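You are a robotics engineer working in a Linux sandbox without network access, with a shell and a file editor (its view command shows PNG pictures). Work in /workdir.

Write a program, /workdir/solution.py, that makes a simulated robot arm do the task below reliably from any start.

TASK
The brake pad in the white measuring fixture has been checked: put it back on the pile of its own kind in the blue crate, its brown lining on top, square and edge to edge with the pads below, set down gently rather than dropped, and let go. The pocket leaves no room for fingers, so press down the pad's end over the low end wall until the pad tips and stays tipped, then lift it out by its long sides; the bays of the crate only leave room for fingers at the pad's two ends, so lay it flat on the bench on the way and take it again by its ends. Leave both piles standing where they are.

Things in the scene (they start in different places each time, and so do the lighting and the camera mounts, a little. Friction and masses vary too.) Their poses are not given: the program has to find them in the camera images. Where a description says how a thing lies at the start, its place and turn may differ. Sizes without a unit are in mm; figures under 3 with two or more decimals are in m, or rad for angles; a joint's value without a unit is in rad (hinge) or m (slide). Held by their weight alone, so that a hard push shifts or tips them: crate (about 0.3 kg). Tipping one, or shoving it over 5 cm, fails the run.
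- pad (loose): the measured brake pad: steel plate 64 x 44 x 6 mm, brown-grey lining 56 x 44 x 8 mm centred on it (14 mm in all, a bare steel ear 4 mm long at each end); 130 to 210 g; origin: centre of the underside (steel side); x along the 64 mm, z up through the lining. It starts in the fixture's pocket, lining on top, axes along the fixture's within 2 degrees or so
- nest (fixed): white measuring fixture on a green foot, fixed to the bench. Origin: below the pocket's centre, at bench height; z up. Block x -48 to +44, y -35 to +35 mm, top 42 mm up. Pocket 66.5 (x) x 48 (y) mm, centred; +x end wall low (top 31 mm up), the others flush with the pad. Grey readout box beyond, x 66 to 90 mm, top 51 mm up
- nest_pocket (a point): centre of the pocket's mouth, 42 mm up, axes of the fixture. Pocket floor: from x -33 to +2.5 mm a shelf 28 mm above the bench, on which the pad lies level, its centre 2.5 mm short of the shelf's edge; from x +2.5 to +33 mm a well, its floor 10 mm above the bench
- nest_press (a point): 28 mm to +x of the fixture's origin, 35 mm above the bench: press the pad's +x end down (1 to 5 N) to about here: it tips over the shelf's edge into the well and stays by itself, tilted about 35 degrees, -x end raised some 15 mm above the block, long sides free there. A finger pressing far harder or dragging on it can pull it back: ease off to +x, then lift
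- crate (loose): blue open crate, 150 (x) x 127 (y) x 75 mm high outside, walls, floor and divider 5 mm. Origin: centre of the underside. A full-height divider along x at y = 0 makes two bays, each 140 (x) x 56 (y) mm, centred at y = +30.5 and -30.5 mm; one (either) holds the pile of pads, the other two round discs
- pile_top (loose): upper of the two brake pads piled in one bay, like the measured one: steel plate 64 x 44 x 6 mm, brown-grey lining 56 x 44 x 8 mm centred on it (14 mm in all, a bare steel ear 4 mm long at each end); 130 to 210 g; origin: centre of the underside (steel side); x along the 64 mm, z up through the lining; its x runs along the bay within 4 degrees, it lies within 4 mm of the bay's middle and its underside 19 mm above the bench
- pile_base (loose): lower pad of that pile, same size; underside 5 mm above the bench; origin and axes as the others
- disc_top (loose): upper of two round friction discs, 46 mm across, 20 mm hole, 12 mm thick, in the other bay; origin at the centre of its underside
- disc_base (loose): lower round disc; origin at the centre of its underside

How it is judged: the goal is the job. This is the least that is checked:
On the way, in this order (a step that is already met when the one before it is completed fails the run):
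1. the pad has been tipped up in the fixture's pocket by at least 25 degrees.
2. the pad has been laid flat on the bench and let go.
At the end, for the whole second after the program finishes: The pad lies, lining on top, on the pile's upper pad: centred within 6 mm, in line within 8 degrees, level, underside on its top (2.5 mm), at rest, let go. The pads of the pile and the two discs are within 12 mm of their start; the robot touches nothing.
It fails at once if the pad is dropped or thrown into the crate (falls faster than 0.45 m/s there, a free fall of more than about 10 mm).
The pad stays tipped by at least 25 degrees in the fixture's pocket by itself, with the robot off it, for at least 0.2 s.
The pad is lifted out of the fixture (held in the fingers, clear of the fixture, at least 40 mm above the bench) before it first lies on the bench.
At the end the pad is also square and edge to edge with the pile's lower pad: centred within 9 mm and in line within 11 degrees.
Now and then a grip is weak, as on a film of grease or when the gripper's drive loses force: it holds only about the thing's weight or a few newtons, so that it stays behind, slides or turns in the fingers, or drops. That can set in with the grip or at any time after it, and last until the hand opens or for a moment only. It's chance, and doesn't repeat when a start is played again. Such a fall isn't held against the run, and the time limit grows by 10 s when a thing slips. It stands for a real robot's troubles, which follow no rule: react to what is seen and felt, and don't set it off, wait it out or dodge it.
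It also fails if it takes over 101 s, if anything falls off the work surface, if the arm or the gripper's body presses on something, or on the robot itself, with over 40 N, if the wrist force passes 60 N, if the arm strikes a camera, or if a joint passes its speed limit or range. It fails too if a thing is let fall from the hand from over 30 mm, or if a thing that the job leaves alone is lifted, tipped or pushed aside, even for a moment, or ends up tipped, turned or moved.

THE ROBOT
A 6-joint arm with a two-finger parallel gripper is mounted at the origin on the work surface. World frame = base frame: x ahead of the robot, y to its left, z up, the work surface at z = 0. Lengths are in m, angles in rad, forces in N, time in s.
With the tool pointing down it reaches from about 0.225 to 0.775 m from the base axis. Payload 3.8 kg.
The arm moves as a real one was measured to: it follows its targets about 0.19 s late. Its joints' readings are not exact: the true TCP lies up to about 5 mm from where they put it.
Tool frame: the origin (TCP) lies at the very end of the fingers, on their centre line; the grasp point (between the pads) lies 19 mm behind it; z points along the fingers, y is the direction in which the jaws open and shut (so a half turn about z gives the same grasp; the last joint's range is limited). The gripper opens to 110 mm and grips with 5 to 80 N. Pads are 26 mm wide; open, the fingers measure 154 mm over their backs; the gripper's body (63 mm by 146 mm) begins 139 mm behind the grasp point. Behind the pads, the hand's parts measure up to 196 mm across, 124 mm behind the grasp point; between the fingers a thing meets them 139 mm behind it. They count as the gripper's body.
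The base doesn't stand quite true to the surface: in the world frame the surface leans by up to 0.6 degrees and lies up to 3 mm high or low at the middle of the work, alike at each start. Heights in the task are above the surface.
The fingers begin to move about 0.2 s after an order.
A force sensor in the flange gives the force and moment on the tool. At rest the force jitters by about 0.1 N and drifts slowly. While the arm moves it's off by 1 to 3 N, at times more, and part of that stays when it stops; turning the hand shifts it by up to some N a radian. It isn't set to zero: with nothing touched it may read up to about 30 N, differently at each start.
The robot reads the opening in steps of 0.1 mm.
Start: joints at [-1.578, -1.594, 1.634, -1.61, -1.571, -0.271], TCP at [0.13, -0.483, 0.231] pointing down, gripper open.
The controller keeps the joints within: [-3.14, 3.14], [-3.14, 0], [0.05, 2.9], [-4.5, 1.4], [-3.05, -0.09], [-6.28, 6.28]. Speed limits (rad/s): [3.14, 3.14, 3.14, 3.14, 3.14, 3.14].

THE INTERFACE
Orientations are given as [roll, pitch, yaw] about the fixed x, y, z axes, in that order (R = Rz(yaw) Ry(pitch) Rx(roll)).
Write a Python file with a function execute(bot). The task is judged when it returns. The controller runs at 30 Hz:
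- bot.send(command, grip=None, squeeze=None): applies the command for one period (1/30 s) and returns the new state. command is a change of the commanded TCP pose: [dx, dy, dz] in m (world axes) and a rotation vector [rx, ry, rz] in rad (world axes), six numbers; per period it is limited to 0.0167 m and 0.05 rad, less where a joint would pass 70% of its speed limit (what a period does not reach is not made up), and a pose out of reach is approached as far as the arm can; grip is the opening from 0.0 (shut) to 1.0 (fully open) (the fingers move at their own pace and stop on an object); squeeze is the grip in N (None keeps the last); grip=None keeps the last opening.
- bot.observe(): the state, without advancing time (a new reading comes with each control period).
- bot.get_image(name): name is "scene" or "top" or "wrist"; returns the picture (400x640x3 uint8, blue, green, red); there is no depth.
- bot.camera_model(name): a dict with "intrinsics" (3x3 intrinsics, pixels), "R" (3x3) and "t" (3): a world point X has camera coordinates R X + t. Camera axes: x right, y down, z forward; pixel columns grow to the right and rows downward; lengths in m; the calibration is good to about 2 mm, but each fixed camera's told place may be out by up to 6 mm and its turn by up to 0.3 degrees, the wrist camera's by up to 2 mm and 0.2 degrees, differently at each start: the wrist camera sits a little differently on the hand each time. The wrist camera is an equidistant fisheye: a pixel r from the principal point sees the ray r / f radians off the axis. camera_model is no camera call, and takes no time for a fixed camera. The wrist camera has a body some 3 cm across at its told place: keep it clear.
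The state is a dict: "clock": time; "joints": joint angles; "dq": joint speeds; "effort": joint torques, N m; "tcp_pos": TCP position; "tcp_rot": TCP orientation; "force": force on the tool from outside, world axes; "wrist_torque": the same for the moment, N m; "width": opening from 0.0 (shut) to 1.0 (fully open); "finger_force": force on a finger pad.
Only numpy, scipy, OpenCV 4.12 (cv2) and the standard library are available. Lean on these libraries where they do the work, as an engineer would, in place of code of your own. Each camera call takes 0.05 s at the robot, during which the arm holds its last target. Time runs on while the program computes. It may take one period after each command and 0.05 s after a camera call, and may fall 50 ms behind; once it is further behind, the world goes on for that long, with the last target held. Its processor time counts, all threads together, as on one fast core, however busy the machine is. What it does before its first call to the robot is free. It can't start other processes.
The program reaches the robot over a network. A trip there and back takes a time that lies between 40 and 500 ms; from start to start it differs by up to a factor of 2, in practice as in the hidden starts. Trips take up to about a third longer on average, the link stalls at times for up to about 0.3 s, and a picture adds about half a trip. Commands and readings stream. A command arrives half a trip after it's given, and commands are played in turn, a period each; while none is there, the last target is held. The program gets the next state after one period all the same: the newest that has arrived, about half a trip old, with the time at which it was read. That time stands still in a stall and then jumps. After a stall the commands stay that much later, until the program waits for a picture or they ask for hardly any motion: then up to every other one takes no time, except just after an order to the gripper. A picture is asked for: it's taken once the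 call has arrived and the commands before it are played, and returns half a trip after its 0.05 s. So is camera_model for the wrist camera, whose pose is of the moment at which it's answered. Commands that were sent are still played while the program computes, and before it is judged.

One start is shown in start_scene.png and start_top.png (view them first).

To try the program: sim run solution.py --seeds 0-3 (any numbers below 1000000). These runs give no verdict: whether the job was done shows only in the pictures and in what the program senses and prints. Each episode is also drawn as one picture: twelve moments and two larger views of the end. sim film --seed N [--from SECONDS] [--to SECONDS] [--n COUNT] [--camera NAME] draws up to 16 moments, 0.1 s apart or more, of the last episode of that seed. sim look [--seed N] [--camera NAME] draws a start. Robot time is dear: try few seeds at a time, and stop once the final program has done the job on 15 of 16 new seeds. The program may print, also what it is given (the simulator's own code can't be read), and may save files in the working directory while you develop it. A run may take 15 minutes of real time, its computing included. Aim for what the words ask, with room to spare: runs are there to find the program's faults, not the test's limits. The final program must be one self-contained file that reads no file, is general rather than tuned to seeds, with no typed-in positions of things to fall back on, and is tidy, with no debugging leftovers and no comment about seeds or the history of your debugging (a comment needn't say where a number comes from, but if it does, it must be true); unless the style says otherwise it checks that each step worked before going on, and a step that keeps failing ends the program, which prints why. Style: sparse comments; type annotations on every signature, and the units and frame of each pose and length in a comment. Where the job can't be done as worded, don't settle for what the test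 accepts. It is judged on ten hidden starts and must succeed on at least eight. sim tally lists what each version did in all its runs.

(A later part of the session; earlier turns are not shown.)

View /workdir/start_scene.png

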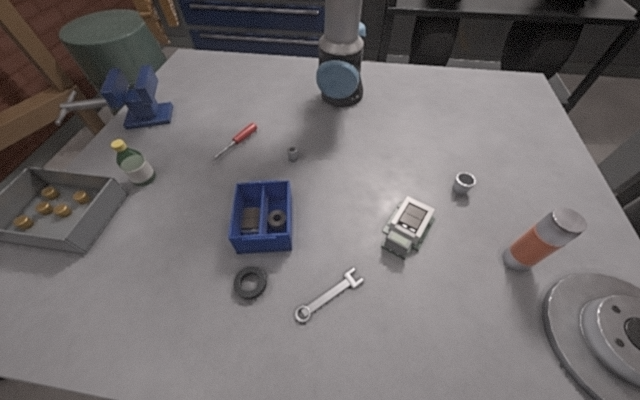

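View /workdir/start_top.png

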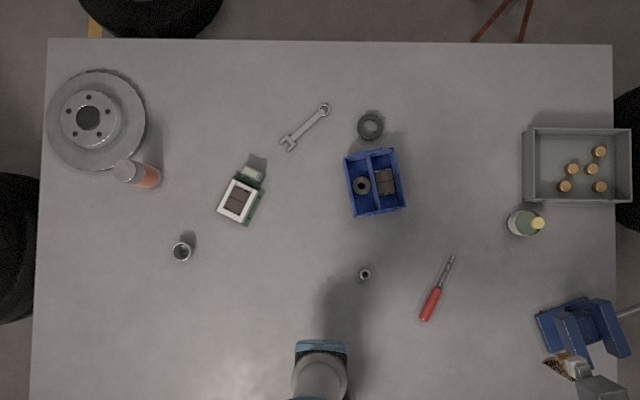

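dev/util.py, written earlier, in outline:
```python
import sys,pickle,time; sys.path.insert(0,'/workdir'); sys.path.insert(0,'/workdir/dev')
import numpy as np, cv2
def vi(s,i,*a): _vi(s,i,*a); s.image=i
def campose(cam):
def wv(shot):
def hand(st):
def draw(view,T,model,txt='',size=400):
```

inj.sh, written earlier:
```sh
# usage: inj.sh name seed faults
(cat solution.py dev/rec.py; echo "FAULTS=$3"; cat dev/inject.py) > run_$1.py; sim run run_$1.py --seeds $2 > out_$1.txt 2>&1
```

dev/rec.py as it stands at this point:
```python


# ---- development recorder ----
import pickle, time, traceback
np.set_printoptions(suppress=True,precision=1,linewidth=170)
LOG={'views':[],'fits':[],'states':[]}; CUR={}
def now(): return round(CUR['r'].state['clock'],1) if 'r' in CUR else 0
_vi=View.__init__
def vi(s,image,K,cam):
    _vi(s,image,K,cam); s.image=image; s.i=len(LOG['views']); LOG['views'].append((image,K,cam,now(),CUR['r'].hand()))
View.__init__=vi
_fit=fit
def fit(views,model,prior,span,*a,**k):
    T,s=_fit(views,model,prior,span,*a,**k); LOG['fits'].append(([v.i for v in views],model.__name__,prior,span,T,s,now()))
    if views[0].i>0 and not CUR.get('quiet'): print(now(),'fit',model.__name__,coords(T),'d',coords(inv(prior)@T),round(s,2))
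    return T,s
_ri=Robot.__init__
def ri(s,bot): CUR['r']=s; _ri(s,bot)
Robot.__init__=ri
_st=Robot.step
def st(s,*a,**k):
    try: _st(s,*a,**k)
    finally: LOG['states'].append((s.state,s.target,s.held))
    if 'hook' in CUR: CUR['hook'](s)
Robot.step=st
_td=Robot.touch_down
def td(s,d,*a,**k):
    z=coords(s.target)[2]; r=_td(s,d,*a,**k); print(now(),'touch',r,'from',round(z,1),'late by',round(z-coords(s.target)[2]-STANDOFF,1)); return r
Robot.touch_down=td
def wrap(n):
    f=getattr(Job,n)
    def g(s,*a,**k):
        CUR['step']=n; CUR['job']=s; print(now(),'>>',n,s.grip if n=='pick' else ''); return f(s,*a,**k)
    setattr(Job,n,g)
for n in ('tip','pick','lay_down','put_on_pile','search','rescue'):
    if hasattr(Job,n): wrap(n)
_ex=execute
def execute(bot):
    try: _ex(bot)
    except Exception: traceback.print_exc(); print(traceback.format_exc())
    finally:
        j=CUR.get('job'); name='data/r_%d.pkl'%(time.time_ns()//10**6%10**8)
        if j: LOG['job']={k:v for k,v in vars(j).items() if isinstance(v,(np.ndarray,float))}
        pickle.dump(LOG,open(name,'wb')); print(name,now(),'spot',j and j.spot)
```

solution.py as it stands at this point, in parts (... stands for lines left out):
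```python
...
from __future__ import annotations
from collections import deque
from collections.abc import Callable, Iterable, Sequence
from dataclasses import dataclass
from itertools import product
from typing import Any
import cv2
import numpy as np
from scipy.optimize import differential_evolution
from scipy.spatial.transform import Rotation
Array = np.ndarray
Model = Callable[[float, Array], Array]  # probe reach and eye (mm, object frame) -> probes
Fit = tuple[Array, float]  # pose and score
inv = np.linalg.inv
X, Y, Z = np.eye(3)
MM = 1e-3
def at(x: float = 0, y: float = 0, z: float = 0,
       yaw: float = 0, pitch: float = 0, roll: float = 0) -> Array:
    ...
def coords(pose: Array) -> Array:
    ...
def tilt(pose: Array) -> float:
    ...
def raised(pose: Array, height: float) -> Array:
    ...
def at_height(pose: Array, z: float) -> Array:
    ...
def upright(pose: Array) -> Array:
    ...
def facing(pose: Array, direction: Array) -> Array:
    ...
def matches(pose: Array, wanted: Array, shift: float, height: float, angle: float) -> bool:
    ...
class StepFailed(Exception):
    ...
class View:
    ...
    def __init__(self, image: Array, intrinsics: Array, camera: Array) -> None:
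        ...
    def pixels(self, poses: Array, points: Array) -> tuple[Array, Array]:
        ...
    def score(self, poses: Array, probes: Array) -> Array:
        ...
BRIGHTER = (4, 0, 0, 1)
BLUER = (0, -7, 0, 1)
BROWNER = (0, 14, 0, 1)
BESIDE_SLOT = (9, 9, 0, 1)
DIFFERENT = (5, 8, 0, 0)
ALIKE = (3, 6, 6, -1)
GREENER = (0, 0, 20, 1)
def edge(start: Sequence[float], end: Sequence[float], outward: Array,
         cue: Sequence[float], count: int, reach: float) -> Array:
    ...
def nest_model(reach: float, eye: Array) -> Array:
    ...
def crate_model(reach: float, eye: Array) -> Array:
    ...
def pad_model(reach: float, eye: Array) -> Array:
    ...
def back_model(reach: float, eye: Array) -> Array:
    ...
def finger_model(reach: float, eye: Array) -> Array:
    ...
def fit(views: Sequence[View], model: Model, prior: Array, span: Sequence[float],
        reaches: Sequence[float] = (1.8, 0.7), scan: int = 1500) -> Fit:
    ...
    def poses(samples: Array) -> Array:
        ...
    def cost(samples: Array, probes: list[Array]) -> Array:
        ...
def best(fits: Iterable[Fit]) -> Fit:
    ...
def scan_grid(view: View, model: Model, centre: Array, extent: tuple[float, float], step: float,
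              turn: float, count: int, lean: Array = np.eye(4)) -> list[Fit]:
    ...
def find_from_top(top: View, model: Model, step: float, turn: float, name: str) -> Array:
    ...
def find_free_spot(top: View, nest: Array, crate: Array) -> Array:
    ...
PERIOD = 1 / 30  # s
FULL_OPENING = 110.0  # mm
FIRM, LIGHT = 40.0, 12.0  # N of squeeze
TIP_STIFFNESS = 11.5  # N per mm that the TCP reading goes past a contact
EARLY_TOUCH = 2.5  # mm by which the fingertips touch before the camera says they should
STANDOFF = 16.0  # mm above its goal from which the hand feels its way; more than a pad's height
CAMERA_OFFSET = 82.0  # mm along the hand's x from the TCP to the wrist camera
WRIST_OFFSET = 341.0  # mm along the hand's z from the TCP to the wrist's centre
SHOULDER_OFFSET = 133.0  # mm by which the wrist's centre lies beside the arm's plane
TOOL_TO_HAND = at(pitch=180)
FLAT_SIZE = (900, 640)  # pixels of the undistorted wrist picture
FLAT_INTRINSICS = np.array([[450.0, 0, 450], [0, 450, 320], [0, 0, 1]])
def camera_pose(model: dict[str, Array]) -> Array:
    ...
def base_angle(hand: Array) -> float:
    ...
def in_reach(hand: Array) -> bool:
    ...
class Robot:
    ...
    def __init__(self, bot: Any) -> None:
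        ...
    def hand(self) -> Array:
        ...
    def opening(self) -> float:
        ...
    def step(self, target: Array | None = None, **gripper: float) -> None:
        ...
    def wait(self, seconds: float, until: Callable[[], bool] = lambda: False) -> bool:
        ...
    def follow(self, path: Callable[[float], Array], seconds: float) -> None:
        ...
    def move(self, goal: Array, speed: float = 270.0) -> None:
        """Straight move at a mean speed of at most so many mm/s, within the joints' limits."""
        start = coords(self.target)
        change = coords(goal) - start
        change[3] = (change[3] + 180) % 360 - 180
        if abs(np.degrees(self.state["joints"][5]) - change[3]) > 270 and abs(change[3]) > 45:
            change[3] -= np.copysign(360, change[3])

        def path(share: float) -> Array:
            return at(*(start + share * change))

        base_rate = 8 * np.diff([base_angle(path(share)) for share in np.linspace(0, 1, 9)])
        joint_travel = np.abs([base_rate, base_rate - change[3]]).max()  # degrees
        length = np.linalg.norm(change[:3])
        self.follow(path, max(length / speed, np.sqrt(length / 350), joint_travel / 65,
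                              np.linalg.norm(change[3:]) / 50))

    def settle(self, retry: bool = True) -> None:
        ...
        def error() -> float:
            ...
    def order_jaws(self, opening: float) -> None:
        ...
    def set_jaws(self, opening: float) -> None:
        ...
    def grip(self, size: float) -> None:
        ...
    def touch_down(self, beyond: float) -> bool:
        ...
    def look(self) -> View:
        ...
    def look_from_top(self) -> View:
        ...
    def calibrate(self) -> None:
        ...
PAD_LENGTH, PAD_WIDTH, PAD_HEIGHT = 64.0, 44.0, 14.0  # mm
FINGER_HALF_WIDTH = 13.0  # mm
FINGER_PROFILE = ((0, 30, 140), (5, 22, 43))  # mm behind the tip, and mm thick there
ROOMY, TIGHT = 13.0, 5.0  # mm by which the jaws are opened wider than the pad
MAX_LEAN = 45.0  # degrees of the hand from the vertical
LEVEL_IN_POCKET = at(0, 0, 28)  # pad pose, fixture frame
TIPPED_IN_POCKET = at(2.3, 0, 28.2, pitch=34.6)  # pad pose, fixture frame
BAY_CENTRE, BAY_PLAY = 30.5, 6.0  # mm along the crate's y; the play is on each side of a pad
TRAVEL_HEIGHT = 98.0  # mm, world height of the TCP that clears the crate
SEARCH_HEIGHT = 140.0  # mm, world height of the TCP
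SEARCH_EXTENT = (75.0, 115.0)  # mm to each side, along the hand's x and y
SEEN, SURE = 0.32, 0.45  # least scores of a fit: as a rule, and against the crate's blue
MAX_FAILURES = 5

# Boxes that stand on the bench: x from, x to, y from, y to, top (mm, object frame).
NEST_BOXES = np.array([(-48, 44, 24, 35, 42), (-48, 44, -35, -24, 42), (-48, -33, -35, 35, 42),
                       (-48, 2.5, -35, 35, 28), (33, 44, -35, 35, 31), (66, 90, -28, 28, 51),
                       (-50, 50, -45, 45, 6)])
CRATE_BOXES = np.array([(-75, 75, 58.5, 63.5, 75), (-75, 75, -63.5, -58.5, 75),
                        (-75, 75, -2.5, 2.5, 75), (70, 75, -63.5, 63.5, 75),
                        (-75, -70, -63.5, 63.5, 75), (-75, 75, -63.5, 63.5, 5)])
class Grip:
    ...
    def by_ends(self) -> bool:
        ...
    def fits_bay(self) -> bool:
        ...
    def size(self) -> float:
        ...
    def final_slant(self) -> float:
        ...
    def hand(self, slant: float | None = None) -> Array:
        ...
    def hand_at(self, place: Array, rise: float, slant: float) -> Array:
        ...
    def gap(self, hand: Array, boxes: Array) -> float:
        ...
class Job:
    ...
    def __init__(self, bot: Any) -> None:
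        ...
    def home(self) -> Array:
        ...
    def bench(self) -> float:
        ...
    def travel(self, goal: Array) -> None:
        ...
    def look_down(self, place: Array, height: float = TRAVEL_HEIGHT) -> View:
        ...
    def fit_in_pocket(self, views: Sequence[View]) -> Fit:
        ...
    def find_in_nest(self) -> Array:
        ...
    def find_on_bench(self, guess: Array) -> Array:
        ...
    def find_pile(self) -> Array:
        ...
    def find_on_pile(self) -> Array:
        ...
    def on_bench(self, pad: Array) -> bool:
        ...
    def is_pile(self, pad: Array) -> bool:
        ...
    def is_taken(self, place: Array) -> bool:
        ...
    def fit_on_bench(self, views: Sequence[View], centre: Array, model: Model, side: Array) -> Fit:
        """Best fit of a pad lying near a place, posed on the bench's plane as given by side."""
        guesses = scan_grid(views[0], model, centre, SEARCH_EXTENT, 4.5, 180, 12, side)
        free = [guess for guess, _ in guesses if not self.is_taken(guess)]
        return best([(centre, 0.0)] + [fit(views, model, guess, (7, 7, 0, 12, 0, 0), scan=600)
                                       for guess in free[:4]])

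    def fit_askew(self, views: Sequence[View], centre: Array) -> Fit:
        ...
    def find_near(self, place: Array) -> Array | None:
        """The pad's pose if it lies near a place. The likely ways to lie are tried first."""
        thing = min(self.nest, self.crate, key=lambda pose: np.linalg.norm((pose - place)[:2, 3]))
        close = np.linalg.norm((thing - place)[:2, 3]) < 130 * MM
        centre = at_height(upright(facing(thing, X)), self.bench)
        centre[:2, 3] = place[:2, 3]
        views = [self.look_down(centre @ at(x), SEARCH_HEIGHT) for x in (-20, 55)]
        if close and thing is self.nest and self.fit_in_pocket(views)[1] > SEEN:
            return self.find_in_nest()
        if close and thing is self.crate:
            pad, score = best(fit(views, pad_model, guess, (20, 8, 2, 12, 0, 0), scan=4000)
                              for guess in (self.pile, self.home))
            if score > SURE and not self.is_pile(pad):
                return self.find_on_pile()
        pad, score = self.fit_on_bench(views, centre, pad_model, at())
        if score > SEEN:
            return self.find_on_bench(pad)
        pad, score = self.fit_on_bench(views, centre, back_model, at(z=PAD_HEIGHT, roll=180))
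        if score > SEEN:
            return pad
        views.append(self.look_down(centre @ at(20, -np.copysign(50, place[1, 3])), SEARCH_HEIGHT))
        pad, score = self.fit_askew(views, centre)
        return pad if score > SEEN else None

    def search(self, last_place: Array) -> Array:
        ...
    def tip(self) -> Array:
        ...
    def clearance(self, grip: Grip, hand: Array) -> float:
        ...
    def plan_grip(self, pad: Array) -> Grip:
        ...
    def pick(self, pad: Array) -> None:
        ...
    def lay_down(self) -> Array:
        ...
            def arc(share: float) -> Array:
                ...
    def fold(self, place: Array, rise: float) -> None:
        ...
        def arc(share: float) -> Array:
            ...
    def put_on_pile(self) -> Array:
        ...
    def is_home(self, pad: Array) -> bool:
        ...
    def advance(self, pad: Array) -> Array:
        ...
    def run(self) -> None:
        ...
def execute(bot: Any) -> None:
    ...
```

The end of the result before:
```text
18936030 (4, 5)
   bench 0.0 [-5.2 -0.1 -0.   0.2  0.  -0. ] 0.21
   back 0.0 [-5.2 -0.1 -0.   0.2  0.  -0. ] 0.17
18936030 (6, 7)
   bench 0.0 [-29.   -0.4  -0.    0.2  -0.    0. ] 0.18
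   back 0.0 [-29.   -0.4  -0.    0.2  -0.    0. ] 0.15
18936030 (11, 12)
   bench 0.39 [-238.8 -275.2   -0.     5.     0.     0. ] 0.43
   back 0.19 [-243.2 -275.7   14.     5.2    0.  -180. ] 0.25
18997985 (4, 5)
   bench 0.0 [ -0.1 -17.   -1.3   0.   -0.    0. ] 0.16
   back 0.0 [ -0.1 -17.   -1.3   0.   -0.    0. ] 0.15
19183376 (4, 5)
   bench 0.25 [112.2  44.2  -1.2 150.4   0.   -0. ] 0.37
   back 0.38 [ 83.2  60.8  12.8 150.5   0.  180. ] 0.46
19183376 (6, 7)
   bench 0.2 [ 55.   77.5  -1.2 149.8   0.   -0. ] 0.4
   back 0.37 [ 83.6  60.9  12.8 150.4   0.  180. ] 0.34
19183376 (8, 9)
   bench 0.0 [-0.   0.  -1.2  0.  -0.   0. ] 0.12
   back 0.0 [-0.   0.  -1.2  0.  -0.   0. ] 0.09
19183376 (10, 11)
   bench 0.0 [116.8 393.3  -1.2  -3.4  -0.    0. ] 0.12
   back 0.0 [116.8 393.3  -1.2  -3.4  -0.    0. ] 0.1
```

```bash
cd /workdir; python3 - <<'E'
s=open('solution.py').read()
def rep(a,b):
    global s
    assert s.count(a)==1,(s.count(a),a)
    s=s.replace(a,b)
rep("4.5, 180, 12, side)","4.5, 180, 60, side)")
rep('''        pad, score = self.fit_on_bench(views, centre, back_model, at(z=PAD_HEIGHT, roll=180))
        if score > SEEN:
            return pad
''','''        face_down, back_score = self.fit_on_bench(views, centre, back_model, FACE_DOWN)
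        if back_score > SEEN:
            return face_down
''')
rep('''        return pad if score > SEEN else None
''','''        if score > SEEN:
            return pad
        return face_down if back_score > FAINT else None
''')
rep("SEEN, SURE = 0.32, 0.45  # least scores of a fit: as a rule, and against the crate's blue","FAINT, SEEN, SURE = 0.23, 0.32, 0.45  # least scores of a fit: grey on grey, usual, against blue")
rep("BAY_CENTRE, BAY_PLAY =","FACE_DOWN = at(z=PAD_HEIGHT, roll=180)  # pad pose above the surface it lies on\nBAY_CENTRE, BAY_PLAY =")
open('solution.py','w').write(s)
r=open('dev/rec.py').read()
r=r.replace("not CUR.get('quiet')","len(views)==1").replace("'search','rescue'","'search','fold'")
r+='''
def wrapv(n):
    f=getattr(Job,n)
    def g(s,*a,**k):
        T,sc=f(s,*a,**k); print(now(),'  ',n,coords(T),round(sc,2)); return T,sc
    setattr(Job,n,g)
for n in ('fit_on_bench','fit_askew'): wrapv(n)
'''
open('dev/rec.py','w').write(r)
E
bash dev/inj.sh C 9 "[('lay_down',False,'dn>20',-0.1,12)]"
bash dev/inj.sh B 8 "[('pick',False,'z>100',1,8),('put_on_pile',True,'dc<45 and z<75',1,8)]"
cat out_C.txt out_B.txt
```

```text
seed 9: ran (74.82 s, 2.41 s of it while the program computed)
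  peaks (forces smoothed over 0.04 s; joint_speed as a share of its limit): {'wrist_N': 17.29, 'joint_speed': 0.56}
  printed:
    0.6 fit finger_model [ 130.  -484.4  233.3  -74.9    0.    -0. ] d [ 1.6 -0.8  2.2 -0.   0.  -0. ] 0.53
    7.7 fit crate_model [571.3 224.9   5.8  19.6   0.    0. ] d [-9.3 -7.8  3.3  0.3  0.   0. ] 0.66
    7.7 fit pad_model [567.8 258.7  23.8  21.7   0.    0. ] d [ 8.1  2.4 -1.   2.1  0.   0. ] 0.3
    7.7 fit pad_model [586.3 196.7  25.8  19.7   0.    0. ] d [ 4.7 -1.1  1.   0.1  0.   0. ] 0.59
    14.3 fit nest_model [ 620.7 -172.7    5.    22.6    0.     0. ] d [-8.4 -4.5  2.5  0.4  0.   0. ] 0.58
    14.3 fit pad_model [ 620.5 -173.1   32.1   20.8    0.     0. ] d [-0.3 -0.2 -0.9 -1.8  0.   0. ] 0.41
    14.3 fit pad_model [ 621.5 -173.4   35.7   22.9   37.6    0.2] d [-2.9 -0.9  1.   0.2  3.   0. ] 0.2
    14.3 >> tip 
    19.7 fit nest_model [ 620.6 -172.7    4.6   22.6    0.     0. ] d [-0.   0.1 -0.4 -0.   0.   0. ] 0.56
    19.7 fit pad_model [ 621.7 -172.4   31.7   21.6    0.     0. ] d [ 1.1 -0.1 -1.  -1.   0.   0. ] 0.23
    19.7 fit pad_model [ 623.2 -172.2   33.9   22.8   34.4    0.1] d [-0.4 -0.6  1.   0.2 -0.2  0. ] 0.44
    19.7 >> pick Grip(yaw=0, slant=34.599999999999994, play=13.0)
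    24.8 touch True from 63.6 late by 1.2
    27.0 >> lay_down 
    27.2 ** inject lay_down dn>20 -0.1 [ 615.  -149.1  112.8   22.6   -5.1    0. ]
    At 28.1 s: the pad slipped out of the fingers
    28.4 >> search 
    31.9    fit_on_bench [ 700.3  -74.1    5.2 -170.     0.     0. ] 0.23
    31.9    fit_on_bench [ 667.8  -79.7   19.2 -171.1    0.  -180. ] 0.37
    31.9 >> pick Grip(yaw=270, slant=135.0, play=13.0)
    39.0 touch False from 34.3 late by 0.0
    41.3 >> lay_down 
    41.3 >> fold 
    48.2 touch True from 46.0 late by 0.9
    54.1 touch True from 15.9 late by -4.4
    56.6 fit pad_model [ 590.1   -1.4    5.2 -170.3    0.     0. ] d [ 0.9 -6.8  0.   0.8  0.   0. ] 0.4
    56.6 >> pick Grip(yaw=270, slant=0.0, play=13.0)
    62.3 touch True from 22.2 late by 1.9
    64.7 >> put_on_pile 
    70.8 touch True from 56.8 late by 1.6
    73.3 fit pad_model [585.5 196.4  39.5  19.3   0.    0. ] d [-0.9 -0.1 -0.3 -0.4  0.   0. ] 0.62
    Done: the pad lies square on the pile.
    data/r_19581400.pkl 73.3 spot [592.  -8.]
seed 9 drawn, picture: /workdir/pics/film_15_9.png
1 run
seed 8: ran (77.25 s, 2.76 s of it while the program computed)
  peaks (forces smoothed over 0.04 s; joint_speed as a share of its limit): {'wrist_N': 11.1, 'joint_speed': 0.45}
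  printed:
    0.5 fit finger_model [ 130.7 -482.3  233.   -74.9   -0.     0. ] d [-0.3  0.4  1.9  0.   0.  -0. ] 0.56
    5.1 fit crate_model [ 565.5 -330.2    4.9  174.5    0.     0. ] d [ 0.5 -2.1  2.4  0.1  0.   0. ] 0.69
    5.1 fit pad_model [ 571.2 -357.8   24.9 -178.5    0.     0. ] d [-8.3 -3.6  1.   7.   0.   0. ] 0.31
    5.1 fit pad_model [ 566.1 -298.3   24.9  171.7    0.     0. ] d [ 2.5 -1.3  1.  -2.8  0.   0. ] 0.65
    8.2 fit nest_model [395.9 227.2   5.   13.1   0.    0. ] d [-0.2  0.3  2.5  0.6  0.   0. ] 0.64
    8.2 fit pad_model [396.2 225.6  34.   12.5   0.    0. ] d [-0.  -1.7  1.  -0.6  0.   0. ] 0.5
    8.2 fit pad_model [395.3 224.7  34.6  10.9  37.6  -1.3] d [-3.6 -2.3 -0.8 -1.8  3.  -0. ] 0.23
    8.2 >> tip 
    13.6 fit nest_model [395.9 226.9   5.1  13.4   0.    0. ] d [-0.1 -0.3  0.   0.2  0.   0. ] 0.61
    13.6 fit pad_model [396.4 226.7  34.   13.2   0.    0. ] d [ 0.5 -0.3  1.  -0.2  0.   0. ] 0.26
    13.6 fit pad_model [398.3 227.3  34.1  13.5  36.5   0.1] d [-0.3 -0.2  0.8  0.1  1.9 -0. ] 0.5
    13.6 >> pick Grip(yaw=0, slant=34.599999999999994, play=13.0)
    18.7 touch True from 64.1 late by 1.2
    20.5 ** inject pick z>100 1 [391.  225.8 102.9  13.4   0.    0. ]
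    20.7 >> lay_down 
    At 21.4 s: the pad slipped out of the fingers
    21.5 >> search 
    26.5 fit nest_model [395.9 227.    5.1  13.3   0.    0. ] d [ 0.   0.1  0.  -0.1  0.   0. ] 0.62
    26.5 fit pad_model [397.  225.5  34.1  14.1   0.    0. ] d [ 0.8 -1.7  1.   0.9  0.   0. ] 0.27
    26.5 fit pad_model [398.  226.4  34.8  14.8  31.6   0.9] d [-1.2 -1.1  1.   1.3 -3.   0. ] 0.49
    26.5 >> pick Grip(yaw=0, slant=34.60000000000001, play=13.0)
    31.5 touch True from 64.1 late by 1.3
    33.5 >> lay_down 
    40.0 touch True from 30.7 late by -0.3
    44.3 fit pad_model [504.  -44.5   5.   27.3   0.    0. ] d [-0.3 -0.5  0.  -0.9  0.   0. ] 0.5
    44.3 >> pick Grip(yaw=270, slant=0.0, play=13.0)
    49.6 touch True from 22.0 late by 1.7
    52.0 >> put_on_pile 
    53.6 ** inject put_on_pile dc<45 and z<75 1 [ 565.9 -299.6   72.4  -95.5    0.     0. ]
    At 54.4 s: the pad slipped out of the fingers
    54.7 >> search 
    62.4 fit pad_model [ 559.6 -297.7   38.7  173.7    0.     0. ] d [ 6.4  0.4 -0.1  1.9  0.   0. ] 0.67
    62.4 >> pick Grip(yaw=90, slant=0.0, play=5.0)
    67.1 touch False from 55.7 late by 0.0
    68.8 >> put_on_pile 
    73.5 touch True from 55.9 late by -0.3
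    75.7 fit pad_model [ 566.4 -298.3   38.9  171.6    0.     0. ] d [-0.3 -0.   0.  -0.1  0.   0. ] 0.66
    Done: the pad lies square on the pile.
    data/r_19722705.pkl 75.7 spot [504. -44.]
seed 8 drawn, picture: /workdir/pics/film_16_8.png
1 run
```

```bash
cd /workdir; sim film --seed 9 --from 38 --to 56 --n 16; python3 - <<'E'
import sys; sys.path.insert(0,'dev')
from util import *
L=pickle.load(open('data/r_19581400.pkl','rb'))
for st,T,h in L['states'][::6]:
    if 7.5<st['clock']<14.5 or 47<st['clock']<55.5: print(round(st['clock'],2),coords(hand(st)),round(st['width']*110,1),round(st['finger_force'],1),st['force'],st['joints'])
E
```

View /workdir/pics/film_15_9.png

```text
picture: /workdir/pics/part_1_9.png
8.06 [604.4 157.9  98.  109.2  -0.    0. ] 0.5 0.0 [-7.5 -0.1 -2.7] [ 0.  -1.2  1.6 -1.9 -1.6  4.4]
8.24 [604.4 157.9  98.  109.2  -0.    0. ] 0.5 0.0 [-7.2  0.1 -2.7] [ 0.  -1.2  1.6 -1.9 -1.6  4.4]
8.47 [604.4 157.   98.  110.   -0.   -0. ] 0.5 0.0 [-7.7 -0.3 -2.8] [ 0.  -1.2  1.6 -1.9 -1.6  4.4]
8.67 [604.1 154.4  98.  112.   -0.   -0. ] 0.5 0.0 [-7.1  0.1 -3.3] [ 0.  -1.2  1.6 -1.9 -1.6  4.4]
8.87 [603.7 149.5  98.  115.9  -0.   -0. ] 0.5 0.0 [-6.6 -0.4 -4. ] [ 0.  -1.2  1.6 -1.9 -1.6  4.3]
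9.07 [603.1 142.4  98.  121.5  -0.    0. ] 0.5 0.0 [-8.2 -0.3 -3.2] [ 0.  -1.2  1.6 -1.9 -1.6  4.2]
9.26 [602.4 134.2  98.  128.1  -0.   -0. ] 0.5 0.0 [-7.7 -1.  -3.4] [ 0.  -1.3  1.6 -1.9 -1.6  4. ]
9.47 [601.4 123.1  98.  136.8  -0.    0. ] 0.5 0.0 [-7.2 -2.2 -4.2] [-0.  -1.3  1.6 -1.9 -1.6  3.9]
9.67 [600.3 110.4  98.  146.9  -0.    0. ] 0.5 0.0 [-7.1 -1.8 -3.5] [-0.  -1.3  1.6 -1.9 -1.6  3.7]
9.87 [599.   96.   98.  158.3  -0.   -0. ] 0.5 0.0 [-6.5 -3.2 -1.7] [-0.1 -1.3  1.6 -1.9 -1.6  3.5]
10.06 [597.7  80.8  98.  170.3  -0.   -0. ] 0.5 0.0 [-6.6 -1.8 -2.3] [-0.1 -1.3  1.6 -1.9 -1.6  3.2]
10.27 [ 596.1   63.    98.  -175.6   -0.     0. ] 0.5 0.0 [-5.9 -2.9 -3.5] [-0.1 -1.3  1.6 -1.9 -1.6  2.9]
10.47 [ 594.5   44.9   98.  -161.3   -0.     0. ] 0.5 0.0 [-5.7 -2.5 -3.9] [-0.2 -1.3  1.7 -1.9 -1.6  2.7]
10.67 [ 592.9   25.9   98.  -146.3   -0.    -0. ] 0.5 0.0 [-4.5 -3.7 -5. ] [-0.2 -1.3  1.7 -1.9 -1.6  2.4]
10.87 [ 591.2    6.5   98.  -130.9   -0.     0. ] 0.5 0.0 [-2.7 -3.8 -2. ] [-0.2 -1.3  1.7 -1.9 -1.6  2.1]
11.06 [ 589.5  -12.4   98.  -116.    -0.     0. ] 0.5 0.0 [-4.4 -1.6 -3.8] [-0.3 -1.3  1.7 -1.9 -1.6  1.8]
11.26 [ 587.7  -32.1   98.  -100.3   -0.     0. ] 0.5 0.0 [-0.9 -2.  -3.6] [-0.3 -1.3  1.7 -1.9 -1.6  1.5]
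11.47 [585.9 -52.5  98.  -84.2  -0.    0. ] 0.5 0.0 [-1.6 -3.  -1.6] [-0.3 -1.3  1.7 -1.9 -1.6  1.2]
11.67 [584.2 -71.5  98.  -69.2  -0.    0. ] 0.5 0.0 [-4.1 -0.9 -4.9] [-0.4 -1.3  1.7 -1.9 -1.6  0.9]
11.88 [582.6 -90.5  98.  -54.2  -0.    0. ] 0.5 0.0 [-2.7 -1.  -1.7] [-0.4 -1.3  1.7 -1.9 -1.6  0.6]
12.07 [ 581.1 -107.    98.   -41.1   -0.     0. ] 0.5 0.0 [-2.5 -0.2 -3.8] [-0.4 -1.3  1.7 -1.9 -1.6  0.3]
12.26 [ 579.7 -122.4   98.   -28.9   -0.    -0. ] 0.5 0.0 [-2.4 -0.9 -3.8] [-0.4 -1.3  1.7 -1.9 -1.6  0.1]
12.47 [ 578.6 -134.3   98.   -19.5   -0.     0. ] 0.5 0.0 [-3.2  2.5 -3. ] [-0.5 -1.3  1.7 -1.9 -1.6 -0.1]
12.67 [ 577.6 -146.2   98.   -10.1   -0.    -0. ] 0.5 0.0 [-2.5  1.8 -3.3] [-0.5 -1.3  1.7 -1.9 -1.6 -0.3]
12.85 [ 576.6 -156.9   98.    -1.6   -0.    -0. ] 0.5 0.0 [-3.1  1.9 -3.4] [-0.5 -1.3  1.6 -1.9 -1.6 -0.5]
13.05 [ 575.7 -167.    98.     6.4   -0.    -0. ] 0.5 0.0 [-3.7  2.2 -2.8] [-0.5 -1.3  1.6 -1.9 -1.6 -0.6]
13.27 [ 574.9 -175.7   98.    13.3    0.     0. ] 0.5 0.0 [-3.9  1.5 -2.8] [-0.5 -1.3  1.6 -1.9 -1.6 -0.8]
13.46 [ 574.4 -181.4   98.    17.8   -0.     0. ] 0.5 0.0 [-4.4  2.2 -3.6] [-0.5 -1.3  1.6 -1.9 -1.6 -0.8]
13.67 [ 574.1 -185.2   98.    20.8   -0.     0. ] 0.5 0.0 [-4.1  2.2 -3.2] [-0.5 -1.3  1.6 -1.9 -1.6 -0.9]
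13.86 [ 574.  -186.6   98.    21.9   -0.     0. ] 0.5 0.0 [-4.5  1.9 -3.1] [-0.5 -1.3  1.6 -1.9 -1.6 -0.9]
14.07 [ 573.9 -186.9   98.    22.1   -0.     0. ] 0.5 0.0 [-4.4  1.8 -3.4] [-0.5 -1.3  1.6 -1.9 -1.6 -0.9]
47.12 [588.4  14.6  31.3  98.9 -45.    0. ] 59.8 40.0 [-6.4 -0.3 -3.6] [-0.5 -1.   1.5 -1.5 -1.  -2.4]
47.33 [588.4  14.6  30.7  98.9 -45.    0. ] 59.8 40.0 [-6.8 -0.4 -3.4] [-0.5 -1.   1.5 -1.5 -1.  -2.4]
47.51 [588.4  14.6  30.1  98.9 -45.    0. ] 59.8 40.0 [-6.6 -0.7 -3.4] [-0.5 -1.   1.5 -1.5 -1.  -2.4]
47.72 [588.4  14.6  29.5  98.9 -45.    0. ] 59.8 40.0 [-7.4 -0.5 -3.5] [-0.5 -1.   1.5 -1.5 -1.  -2.4]
47.92 [588.4  14.6  28.9  98.9 -45.    0. ] 59.8 40.0 [-7.2 -0.8 -3.9] [-0.5 -1.   1.5 -1.5 -1.  -2.4]
48.12 [588.4  14.6  28.6  98.9 -45.    0. ] 59.8 40.0 [-7.6 -1.8  1.7] [-0.5 -1.   1.5 -1.5 -1.  -2.4]
48.33 [588.5  14.5  28.3  98.9 -45.   -0. ] 59.8 40.0 [-9.1 -3.4  7.9] [-0.5 -1.   1.5 -1.5 -1.  -2.4]
48.52 [588.4  14.5  28.5  98.9 -45.    0. ] 61.6 6.0 [-7.1 -0.3 -3.6] [-0.5 -1.   1.5 -1.5 -1.  -2.4]
48.72 [588.4  14.6  28.9  98.9 -45.    0. ] 61.6 6.0 [-7.4 -0.3 -3.8] [-0.5 -1.   1.5 -1.5 -1.  -2.4]
48.92 [588.3  14.5  28.3  98.9 -44.9   0. ] 61.6 6.0 [-7.7 -1.  -3.3] [-0.5 -1.   1.5 -1.5 -1.  -2.4]
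49.12 [588.4  14.   28.2  98.9 -44.3   0. ] 61.6 6.0 [-8.  -0.1 -1.1] [-0.5 -1.   1.5 -1.5 -1.  -2.4]
49.33 [588.7  12.5  28.3  98.9 -42.8   0. ] 61.6 6.0 [-7.9  0.8 -1.3] [-0.5 -1.   1.5 -1.6 -1.  -2.4]
49.52 [589.1  10.2  28.3  98.9 -40.4   0. ] 61.6 6.0 [-8.1  1.  -1.8] [-0.5 -1.   1.6 -1.6 -1.  -2.4]
49.73 [589.6   7.2  28.4  98.9 -37.3   0. ] 61.6 6.0 [-8.2  1.3 -1.2] [-0.5 -1.1  1.6 -1.6 -1.1 -2.4]
49.92 [590.2   3.5  28.2  98.9 -33.5   0. ] 61.6 6.0 [-7.5  0.4  0.2] [-0.5 -1.1  1.6 -1.7 -1.1 -2.3]
50.12 [590.8  -0.6  27.6  98.9 -29.3   0. ] 61.6 6.0 [-7.4  0.4  1.2] [-0.5 -1.1  1.6 -1.8 -1.2 -2.3]
50.33 [591.6  -4.9  26.7  98.9 -24.7  -0. ] 61.6 6.0 [-7.9 -0.   1.4] [-0.4 -1.1  1.6 -1.8 -1.2 -2.2]
50.52 [592.3  -9.   25.3  98.9 -20.1  -0. ] 61.6 6.0 [-7.8 -0.9  1.9] [-0.4 -1.2  1.7 -1.9 -1.3 -2.2]
50.73 [592.9 -13.1  23.7  98.9 -15.4  -0. ] 61.6 6.0 [-7.7 -1.8  1.7] [-0.4 -1.2  1.7 -1.9 -1.3 -2.1]
50.93 [593.5 -16.4  22.   98.9 -11.1  -0. ] 61.6 6.0 [-7.4 -2.9  2.1] [-0.4 -1.2  1.7 -2.  -1.4 -2.1]
51.12 [594.  -19.1  20.4  98.9  -7.5  -0. ] 61.6 6.0 [-7.2 -3.3  2.7] [-0.3 -1.2  1.7 -2.  -1.5 -2.1]
51.33 [594.3 -20.9  18.7  98.9  -4.4  -0. ] 61.6 6.0 [-6.6 -2.   0.9] [-0.3 -1.2  1.8 -2.1 -1.5 -2. ]
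51.52 [594.4 -22.2  17.4  98.9  -2.1  -0. ] 61.6 6.0 [-6.6 -1.5 -0.8] [-0.3 -1.2  1.8 -2.1 -1.5 -2. ]
51.72 [594.5 -22.9  16.5  98.9  -0.7  -0. ] 61.4 6.0 [-7.  -1.8 -0.7] [-0.3 -1.2  1.8 -2.1 -1.6 -2. ]
51.9 [594.5 -23.2  16.2  98.9  -0.1  -0. ] 61.4 6.0 [-7.3 -1.1 -1.2] [-0.3 -1.2  1.8 -2.1 -1.6 -2. ]
52.12 [594.6 -23.3  16.1  98.9   0.   -0. ] 61.4 6.0 [-7.1 -1.7 -0.7] [-0.3 -1.2  1.8 -2.1 -1.6 -2. ]
52.33 [594.6 -23.4  16.1  98.9   0.   -0. ] 61.4 6.0 [-7.1 -1.8 -1. ] [-0.3 -1.2  1.8 -2.1 -1.6 -2. ]
52.52 [594.6 -23.4  15.6  98.9   0.   -0. ] 61.4 6.0 [-6.9 -1.7 -1.4] [-0.3 -1.2  1.8 -2.1 -1.6 -2. ]
52.73 [594.5 -23.3  14.   98.9   0.   -0. ] 61.4 6.0 [-7.4 -1.5 -1.5] [-0.3 -1.2  1.8 -2.1 -1.6 -2. ]
52.92 [594.5 -23.3  12.2  98.9   0.   -0. ] 61.4 6.0 [-7.3 -1.3 -2. ] [-0.3 -1.2  1.8 -2.1 -1.6 -2. ]
53.13 [594.5 -23.3  10.3  98.9   0.   -0. ] 61.4 6.0 [-6.9 -0.6 -2.2] [-0.3 -1.2  1.8 -2.1 -1.6 -2. ]
53.32 [594.4 -23.2   8.7  98.9   0.   -0. ] 61.4 6.0 [-6.7 -1.1 -3.3] [-0.3 -1.2  1.8 -2.1 -1.6 -2. ]
53.52 [594.4 -23.2   6.8  98.9   0.   -0. ] 61.4 6.0 [-7.1 -0.7 -3.1] [-0.3 -1.2  1.8 -2.1 -1.6 -2. ]
53.73 [594.4 -23.2   5.1  98.9   0.   -0. ] 61.4 6.0 [-7.1 -1.  -3. ] [-0.3 -1.2  1.8 -2.1 -1.6 -2. ]
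53.91 [594.5 -23.2   4.   98.9   0.   -0. ] 61.4 8.6 [-8.9 -0.2  2.4] [-0.3 -1.2  1.8 -2.2 -1.6 -2. ]
54.11 [594.6 -23.3   3.5  98.9   0.   -0.1] 61.4 12.8 [-12.3   0.5  11.5] [-0.3 -1.2  1.8 -2.2 -1.6 -2. ]
54.3 [594.6 -23.2   3.8  98.9   0.   -0.1] 61.4 10.1 [-11.1   0.5   5.5] [-0.3 -1.2  1.8 -2.2 -1.6 -2. ]
54.52 [594.4 -23.1   4.3  98.9   0.   -0. ] 61.1 12.3 [-7.2  0.1 -2.3] [-0.3 -1.2  1.8 -2.2 -1.6 -2. ]
54.73 [594.4 -23.1   4.4  98.9   0.   -0. ] 75.6 0.3 [-6.7  0.4 -2.2] [-0.3 -1.2  1.8 -2.1 -1.6 -2. ]
54.92 [594.4 -23.1   4.4  98.9   0.   -0. ] 77.0 0.3 [-7.   0.4 -2.1] [-0.3 -1.2  1.8 -2.1 -1.6 -2. ]
55.12 [594.  -23.   12.5  98.9  -0.    0.1] 77.0 0.0 [-7.5 -0.3 -5.6] [-0.3 -1.2  1.8 -2.1 -1.6 -2. ]
55.33 [594.8 -23.2  51.7  98.9  -0.    0. ] 77.0 0.0 [-6.3  0.3 -4. ] [-0.3 -1.3  1.7 -2.  -1.6 -2. ]
```

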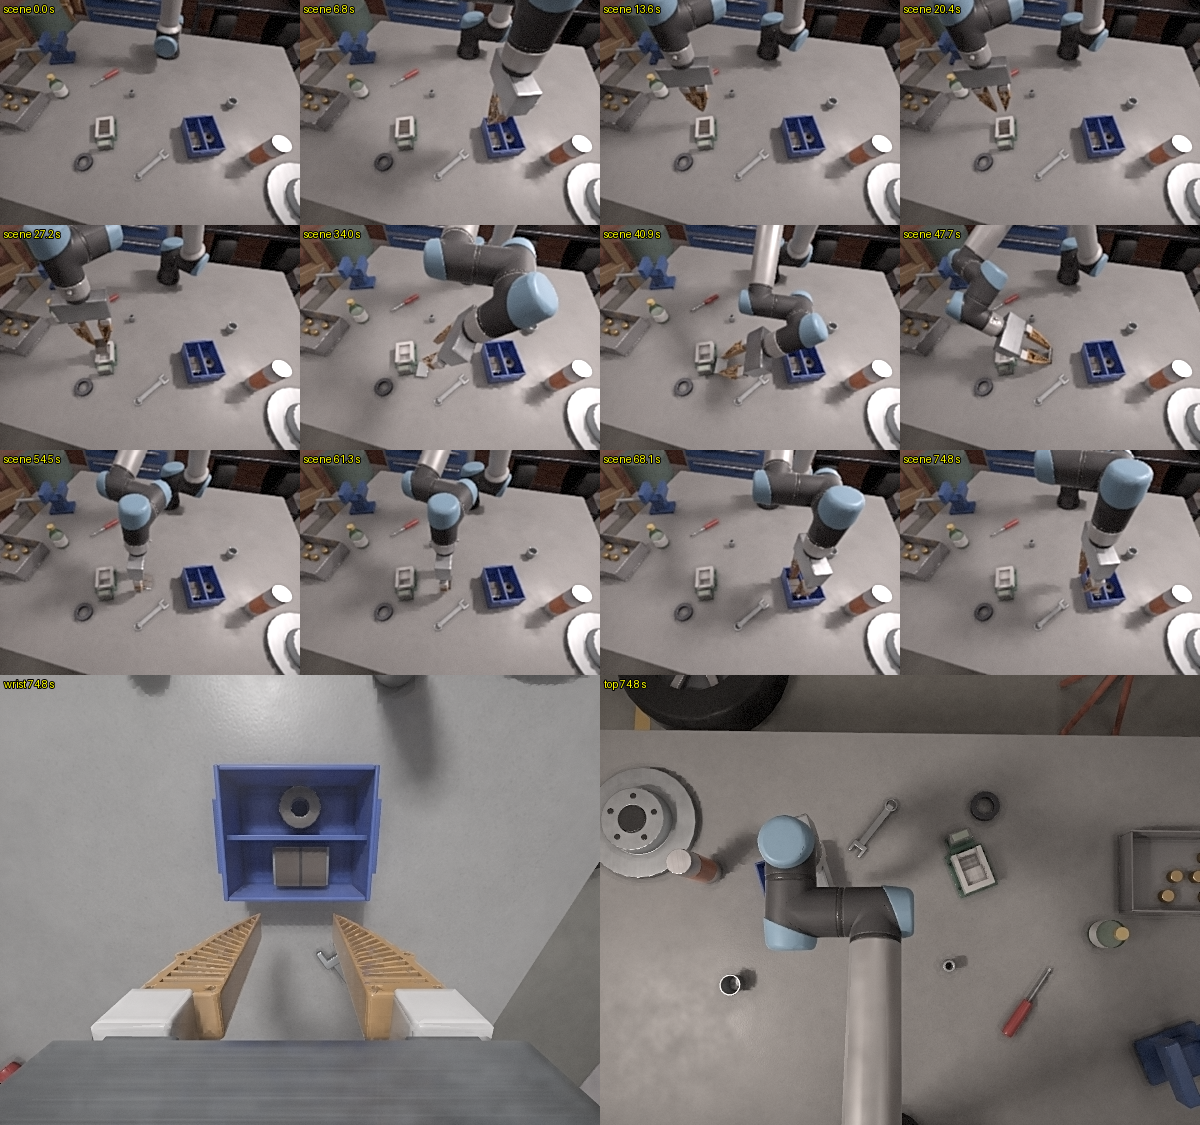

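```bash
cd /workdir; python3 - <<'E'
s=open('solution.py').read()
def rep(a,b):
    global s
    assert s.count(a)==1,(s.count(a),a)
    s=s.replace(a,b)
rep('''        change[3] = (change[3] + 180) % 360 - 180
        if abs(np.degrees(self.state["joints"][5]) - change[3]) > 270 and abs(change[3]) > 45:
            change[3] -= np.copysign(360, change[3])
''','''        twist = np.degrees(self.state["joints"][5])  # the last joint turns against the heading
        change[3] = min(change[3] + np.array([-360, 0, 360]),
                        key=lambda turn: abs(turn) + 2 * max(abs(twist - turn) - 200, 0)
                        * (abs(turn) > 1))
''')
s=s.replace('''                        key=lambda turn: abs(turn) + 2 * max(abs(twist - turn) - 200, 0)
                        * (abs(turn) > 1))''','''                        key=lambda turn: abs(turn) + 2 * max(abs(twist - turn) - 180, 0))''')
open('solution.py','w').write(s)
import sys; sys.path.insert(0,'dev')
from util import *
L=pickle.load(open('data/r_19722705.pkl','rb'))
for st,T,h in L['states'][::2]:
    if 19<st['clock']<20.2 or 37<st['clock']<37.2: print(round(st['clock'],2),round(st['width']*110,1),round(st['finger_force'],1),st['force'])
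E
```

```text
19.07 57.0 0.7 [5.9 1.2 5.3]
19.14 57.0 0.0 [6.6 1.1 3.6]
19.2 57.0 0.0 [6.6 1.3 3.5]
19.26 57.0 0.0 [6.7 1.7 3.6]
19.34 47.9 0.0 [6.8 1.6 3.6]
19.41 41.6 12.0 [6.7 1.6 3.7]
19.46 41.6 12.0 [6.8 1.5 3.2]
19.54 41.6 12.0 [7.  1.5 3.3]
19.6 40.7 40.7 [7.  1.5 3.1]
19.68 40.7 40.0 [6.9 1.8 3.1]
19.73 40.7 40.0 [6.9 1.7 3. ]
19.81 40.7 40.0 [6.9 1.6 3.3]
19.88 40.7 40.0 [6.9 1.8 3. ]
19.94 40.7 40.0 [7.1 1.9 2.5]
20.01 40.7 40.0 [6.7 1.5 1.4]
20.06 40.7 40.0 [6.  1.9 1.3]
20.13 40.7 40.0 [7.  1.7 1.2]
37.07 41.5 12.0 [6.2 1.5 4.3]
37.14 41.5 12.0 [6.2 1.5 4.2]
```

```bash
cd /workdir; python3 - <<'E'
s=open('solution.py').read()
a=s.index('        twist = np.degrees(self.state'); b=s.index('        def path(share')
s=s[:a]+'''        # Of the two ways round, take the shorter unless it winds up the last joint.
        twist = np.degrees(self.state["joints"][5]) + base_angle(goal) - base_angle(self.target)
        change[3] = min(change[3] + np.array([-360, 0, 360]),
                        key=lambda turn: abs(turn) + 2.5 * max(abs(twist - turn) - 180, 0))

'''+s[b:]
open('solution.py','w').write(s)
r=open('dev/inject.py').read()
r=r.replace("            s.weak-=1\n","            s.weak-=1\n            if s.weak%4==0: print('     weak',r.opening(),r.state['finger_force'])\n")
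open('dev/inject.py','w').write(r)
E
bash dev/inj.sh D 10 "[('lay_down',False,'dn>5',-2.05,20),('pick',True,'z>5',1,12)]"
bash dev/inj.sh E 11 "[('put_on_pile',True,'dc<125',1,8)]"
cat out_D.txt out_E.txt
```

```text
seed 10: ran (64.57 s, 2.23 s of it while the program computed)
  peaks (forces smoothed over 0.04 s; joint_speed as a share of its limit): {'wrist_N': 12.47, 'joint_speed': 0.51}
  printed:
    0.6 fit finger_model [ 131.9 -482.6  232.   -74.9   -0.    -0. ] d [ 0.3  1.5  0.8 -0.   0.   0. ] 0.6
    5.4 fit crate_model [ 627.6 -266.9    3.5 -163.9    0.     0. ] d [-2.3  3.5  1.   0.3  0.   0. ] 0.7
    5.4 fit pad_model [ 642.8 -298.2   23.5 -165.4    0.     0. ] d [-5.9  3.8  1.  -1.5  0.   0. ] 0.65
    5.4 fit pad_model [ 611.9 -237.2   21.5 -163.7    0.     0. ] d [ 6.8 -2.4 -1.   0.2  0.   0. ] 0.3
    7.7 fit nest_model [642.9  82.6   4.  -14.2   0.    0. ] d [ 4.  -2.6  1.5  0.6  0.   0. ] 0.6
    7.7 fit pad_model [644.1  84.7  31.5 -13.9   0.    0. ] d [ 0.7  2.3 -0.5  0.3  0.   0. ] 0.5
    7.7 fit pad_model [642.7  83.8  35.2 -17.7  37.5  -2. ] d [-4.   1.1  1.  -2.8  3.   0. ] 0.24
    7.7 >> tip 
    13.2 fit nest_model [642.7  82.8   3.4 -14.1   0.    0. ] d [-0.2  0.1 -0.6  0.1  0.   0. ] 0.58
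    13.2 fit pad_model [641.2  84.7  32.4 -12.2   0.    0. ] d [-2.   1.6  1.   1.9  0.   0. ] 0.27
    13.2 fit pad_model [645.2  82.5  32.6 -15.   35.8  -0.5] d [-0.4  0.4  1.  -0.7  1.2 -0. ] 0.55
    13.2 >> pick Grip(yaw=0, slant=34.599999999999994, play=13.0)
    17.8 touch True from 62.4 late by -0.3
    19.9 >> lay_down 
    19.9 ** inject lay_down dn>5 -2.05 [637.6  83.4 115.2 -14.1  -0.1  -0. ]
         weak 40.7089592760181 39.99974191188812
         weak 40.7089592760181 39.999825954437256
         weak 41.84678733031674 6.766766639775597
         weak 42.09963800904977 5.555584346875548
         weak 42.09963800904977 5.413696216419339
    26.5 touch True from 29.2 late by 0.3
    30.9 fit pad_model [ 546.8 -103.2    3.5  -13.5    0.     0. ] d [2.5 1.5 0.  0.5 0.  0. ] 0.46
    30.9 >> pick Grip(yaw=270, slant=0.0, play=13.0)
    35.9 touch True from 20.5 late by 0.2
    36.9 ** inject pick z>5 1 [ 546.8 -103.2    5.2 -103.5    0.     0. ]
         weak 60.55773755656109 39.99472215771675
         weak 60.55773755656109 39.99524340033531
         weak 63.71837104072397 0.2357931062579155
    At 37.8 s: the pad slipped out of the fingers
    38.2 >> search 
    43.1    fit_on_bench [ 544.1 -104.     3.5  166.4    0.     0. ] 0.43
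    47.0 fit pad_model [ 547.6 -103.1    3.5  165.6    0.     0. ] d [-3.2 -1.7  0.  -0.8  0.   0. ] 0.47
    47.0 >> pick Grip(yaw=90, slant=0.0, play=13.0)
    52.2 touch True from 20.5 late by 0.2
    54.8 >> put_on_pile 
    60.5 touch True from 54.5 late by -0.3
    63.1 fit pad_model [ 643.7 -297.7   38.5 -165.2    0.     0. ] d [-1.1 -0.2  1.   0.2  0.   0. ] 0.66
    Done: the pad lies square on the pile.
    data/r_19877982.pkl 63.1 spot [ 544. -104.]
seed 10 drawn, picture: /workdir/pics/film_17_10.png
1 run
seed 11: stopped at 111.01 s: out of time (111.01 s, 5.45 s of it while the program computed)
  peaks (forces smoothed over 0.04 s; joint_speed as a share of its limit): {'wrist_N': 12.76, 'joint_speed': 0.53}
  printed:
    0.5 fit finger_model [ 129.6 -482.4  232.3  -74.9    0.    -0. ] d [-0.5 -0.7  1.2  0.   0.  -0. ] 0.58
    4.6 fit crate_model [ 430.3 -282.6    4.   163.5    0.     0. ] d [-3.8 -4.4  1.5  0.4  0.   0. ] 0.73
    4.6 fit pad_model [ 422.2 -309.6   23.9  164.1    0.     0. ] d [ 0.2 -2.3  1.   0.6  0.   0. ] 0.66
    4.6 fit pad_model [ 442.4 -259.    22.   162.2    0.     0. ] d [-4.8  4.4 -1.  -1.3  0.   0. ] 0.37
    7.2 fit nest_model [473.2 123.5   3.8 -21.9   0.    0. ] d [3.9 3.2 1.3 0.6 0.  0. ] 0.64
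    7.2 fit pad_model [472.6 121.9  32.8 -22.3   0.    0. ] d [ 0.  -1.7  1.  -0.3  0.   0. ] 0.5
    7.2 fit pad_model [471.6 121.5  33.8 -24.   37.6  -1.2] d [-3.5 -2.5 -0.2 -1.7  3.  -0. ] 0.22
    7.2 >> tip 
    12.5 fit nest_model [473.  123.3   3.2 -21.9   0.    0. ] d [-0.1 -0.3 -0.6  0.1  0.   0. ] 0.61
    12.5 fit pad_model [474.6 123.4  30.2 -24.1   0.    0. ] d [ 1.4  0.8 -1.  -2.2  0.   0. ] 0.29
    12.5 fit pad_model [475.4 122.4  32.5 -22.   35.6  -0.1] d [-0.4  0.1  1.  -0.1  1.  -0. ] 0.53
    12.5 >> pick Grip(yaw=0, slant=34.599999999999994, play=13.0)
    17.2 touch True from 62.2 late by -0.3
    19.3 >> lay_down 
    25.7 touch True from 29.3 late by 0.0
    29.5 fit pad_model [521.5 -68.6   3.6 -36.9   0.    0. ] d [ 1.6  0.4  0.  -0.   0.   0. ] 0.47
    29.5 >> pick Grip(yaw=270, slant=0.0, play=13.0)
    34.4 touch True from 20.6 late by 0.3
    36.7 >> put_on_pile 
    37.2 ** inject put_on_pile dc<125 1 [ 480.2 -169.1   98.  -118.5    0.     0. ]
         weak 60.55773755656109 39.99956041574478
         weak 60.55773755656109 39.99937981367111
    At 37.9 s: the pad slipped out of the fingers
    37.9 >> search 
    42.2    fit_on_bench [ 493.  -186.5    3.6   39.3    0.     0. ] 0.27
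    42.2    fit_on_bench [ 437.  -276.2    3.6  -16.5    0.     0. ] 0.0
    43.9    fit_askew [ 418.2 -313.6   25.4  -16.     4.5  -15.1] 0.0
    48.3    fit_on_bench [ 528.9 -191.5    3.6  128.9    0.     0. ] 0.24
    48.3    fit_on_bench [ 508.1 -165.8   17.6  129.2    0.   180. ] 0.39
    48.3 >> pick Grip(yaw=180, slant=135.0, play=13.0)
    56.8 touch False from 30.7 late by 0.0
    59.1 >> lay_down 
    59.1 >> fold 
    64.8 touch True from 61.4 late by -2.2
    72.2 touch True from 20.3 late by 0.7
    76.0 fit pad_model [515.  -60.1   3.6 -50.8   0.    0. ] d [-9.3  1.1  0.   0.1  0.   0. ] 0.5
    77.9 fit crate_model [ 430.2 -282.8    3.8  163.5    0.     0. ] d [ 0.1  0.3 -0.1  0.   0.   0. ] 0.73
    77.9 fit pad_model [ 422.1 -309.9   23.8  164.6    0.     0. ] d [ 0.1 -2.3  1.   1.1  0.   0. ] 0.66
    77.9 fit pad_model [ 430.1 -255.9   23.8  164.     0.     0. ] d [7.8 4.7 0.9 0.5 0.  0. ] 0.37
    77.9 >> pick Grip(yaw=270, slant=0.0, play=13.0)
    83.5 touch True from 20.6 late by 0.7
    At 85.1 s: bad grip: 56.5 mm, 40 N
    85.6 >> search 
    92.8    fit_on_bench [512.4 -60.4   3.5 128.9   0.    0. ] 0.43
    96.7 fit pad_model [515.4 -60.7   3.5 129.7   0.    0. ] d [-2.2 -2.2  0.   0.8  0.   0. ] 0.47
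    96.7 >> pick Grip(yaw=90, slant=0.0, play=13.0)
    101.8 touch True from 20.5 late by 0.6
    At 103.3 s: bad grip: 56.4 mm, 40 N
    103.8 >> search 
    108.6    fit_on_bench [512.8 -60.9   3.5 129.    0.    0. ] 0.43
    data/r_20094474.pkl 111.0 spot [520. -68.]
seed 11 drawn, picture: /workdir/pics/film_18_11.png
1 run
```

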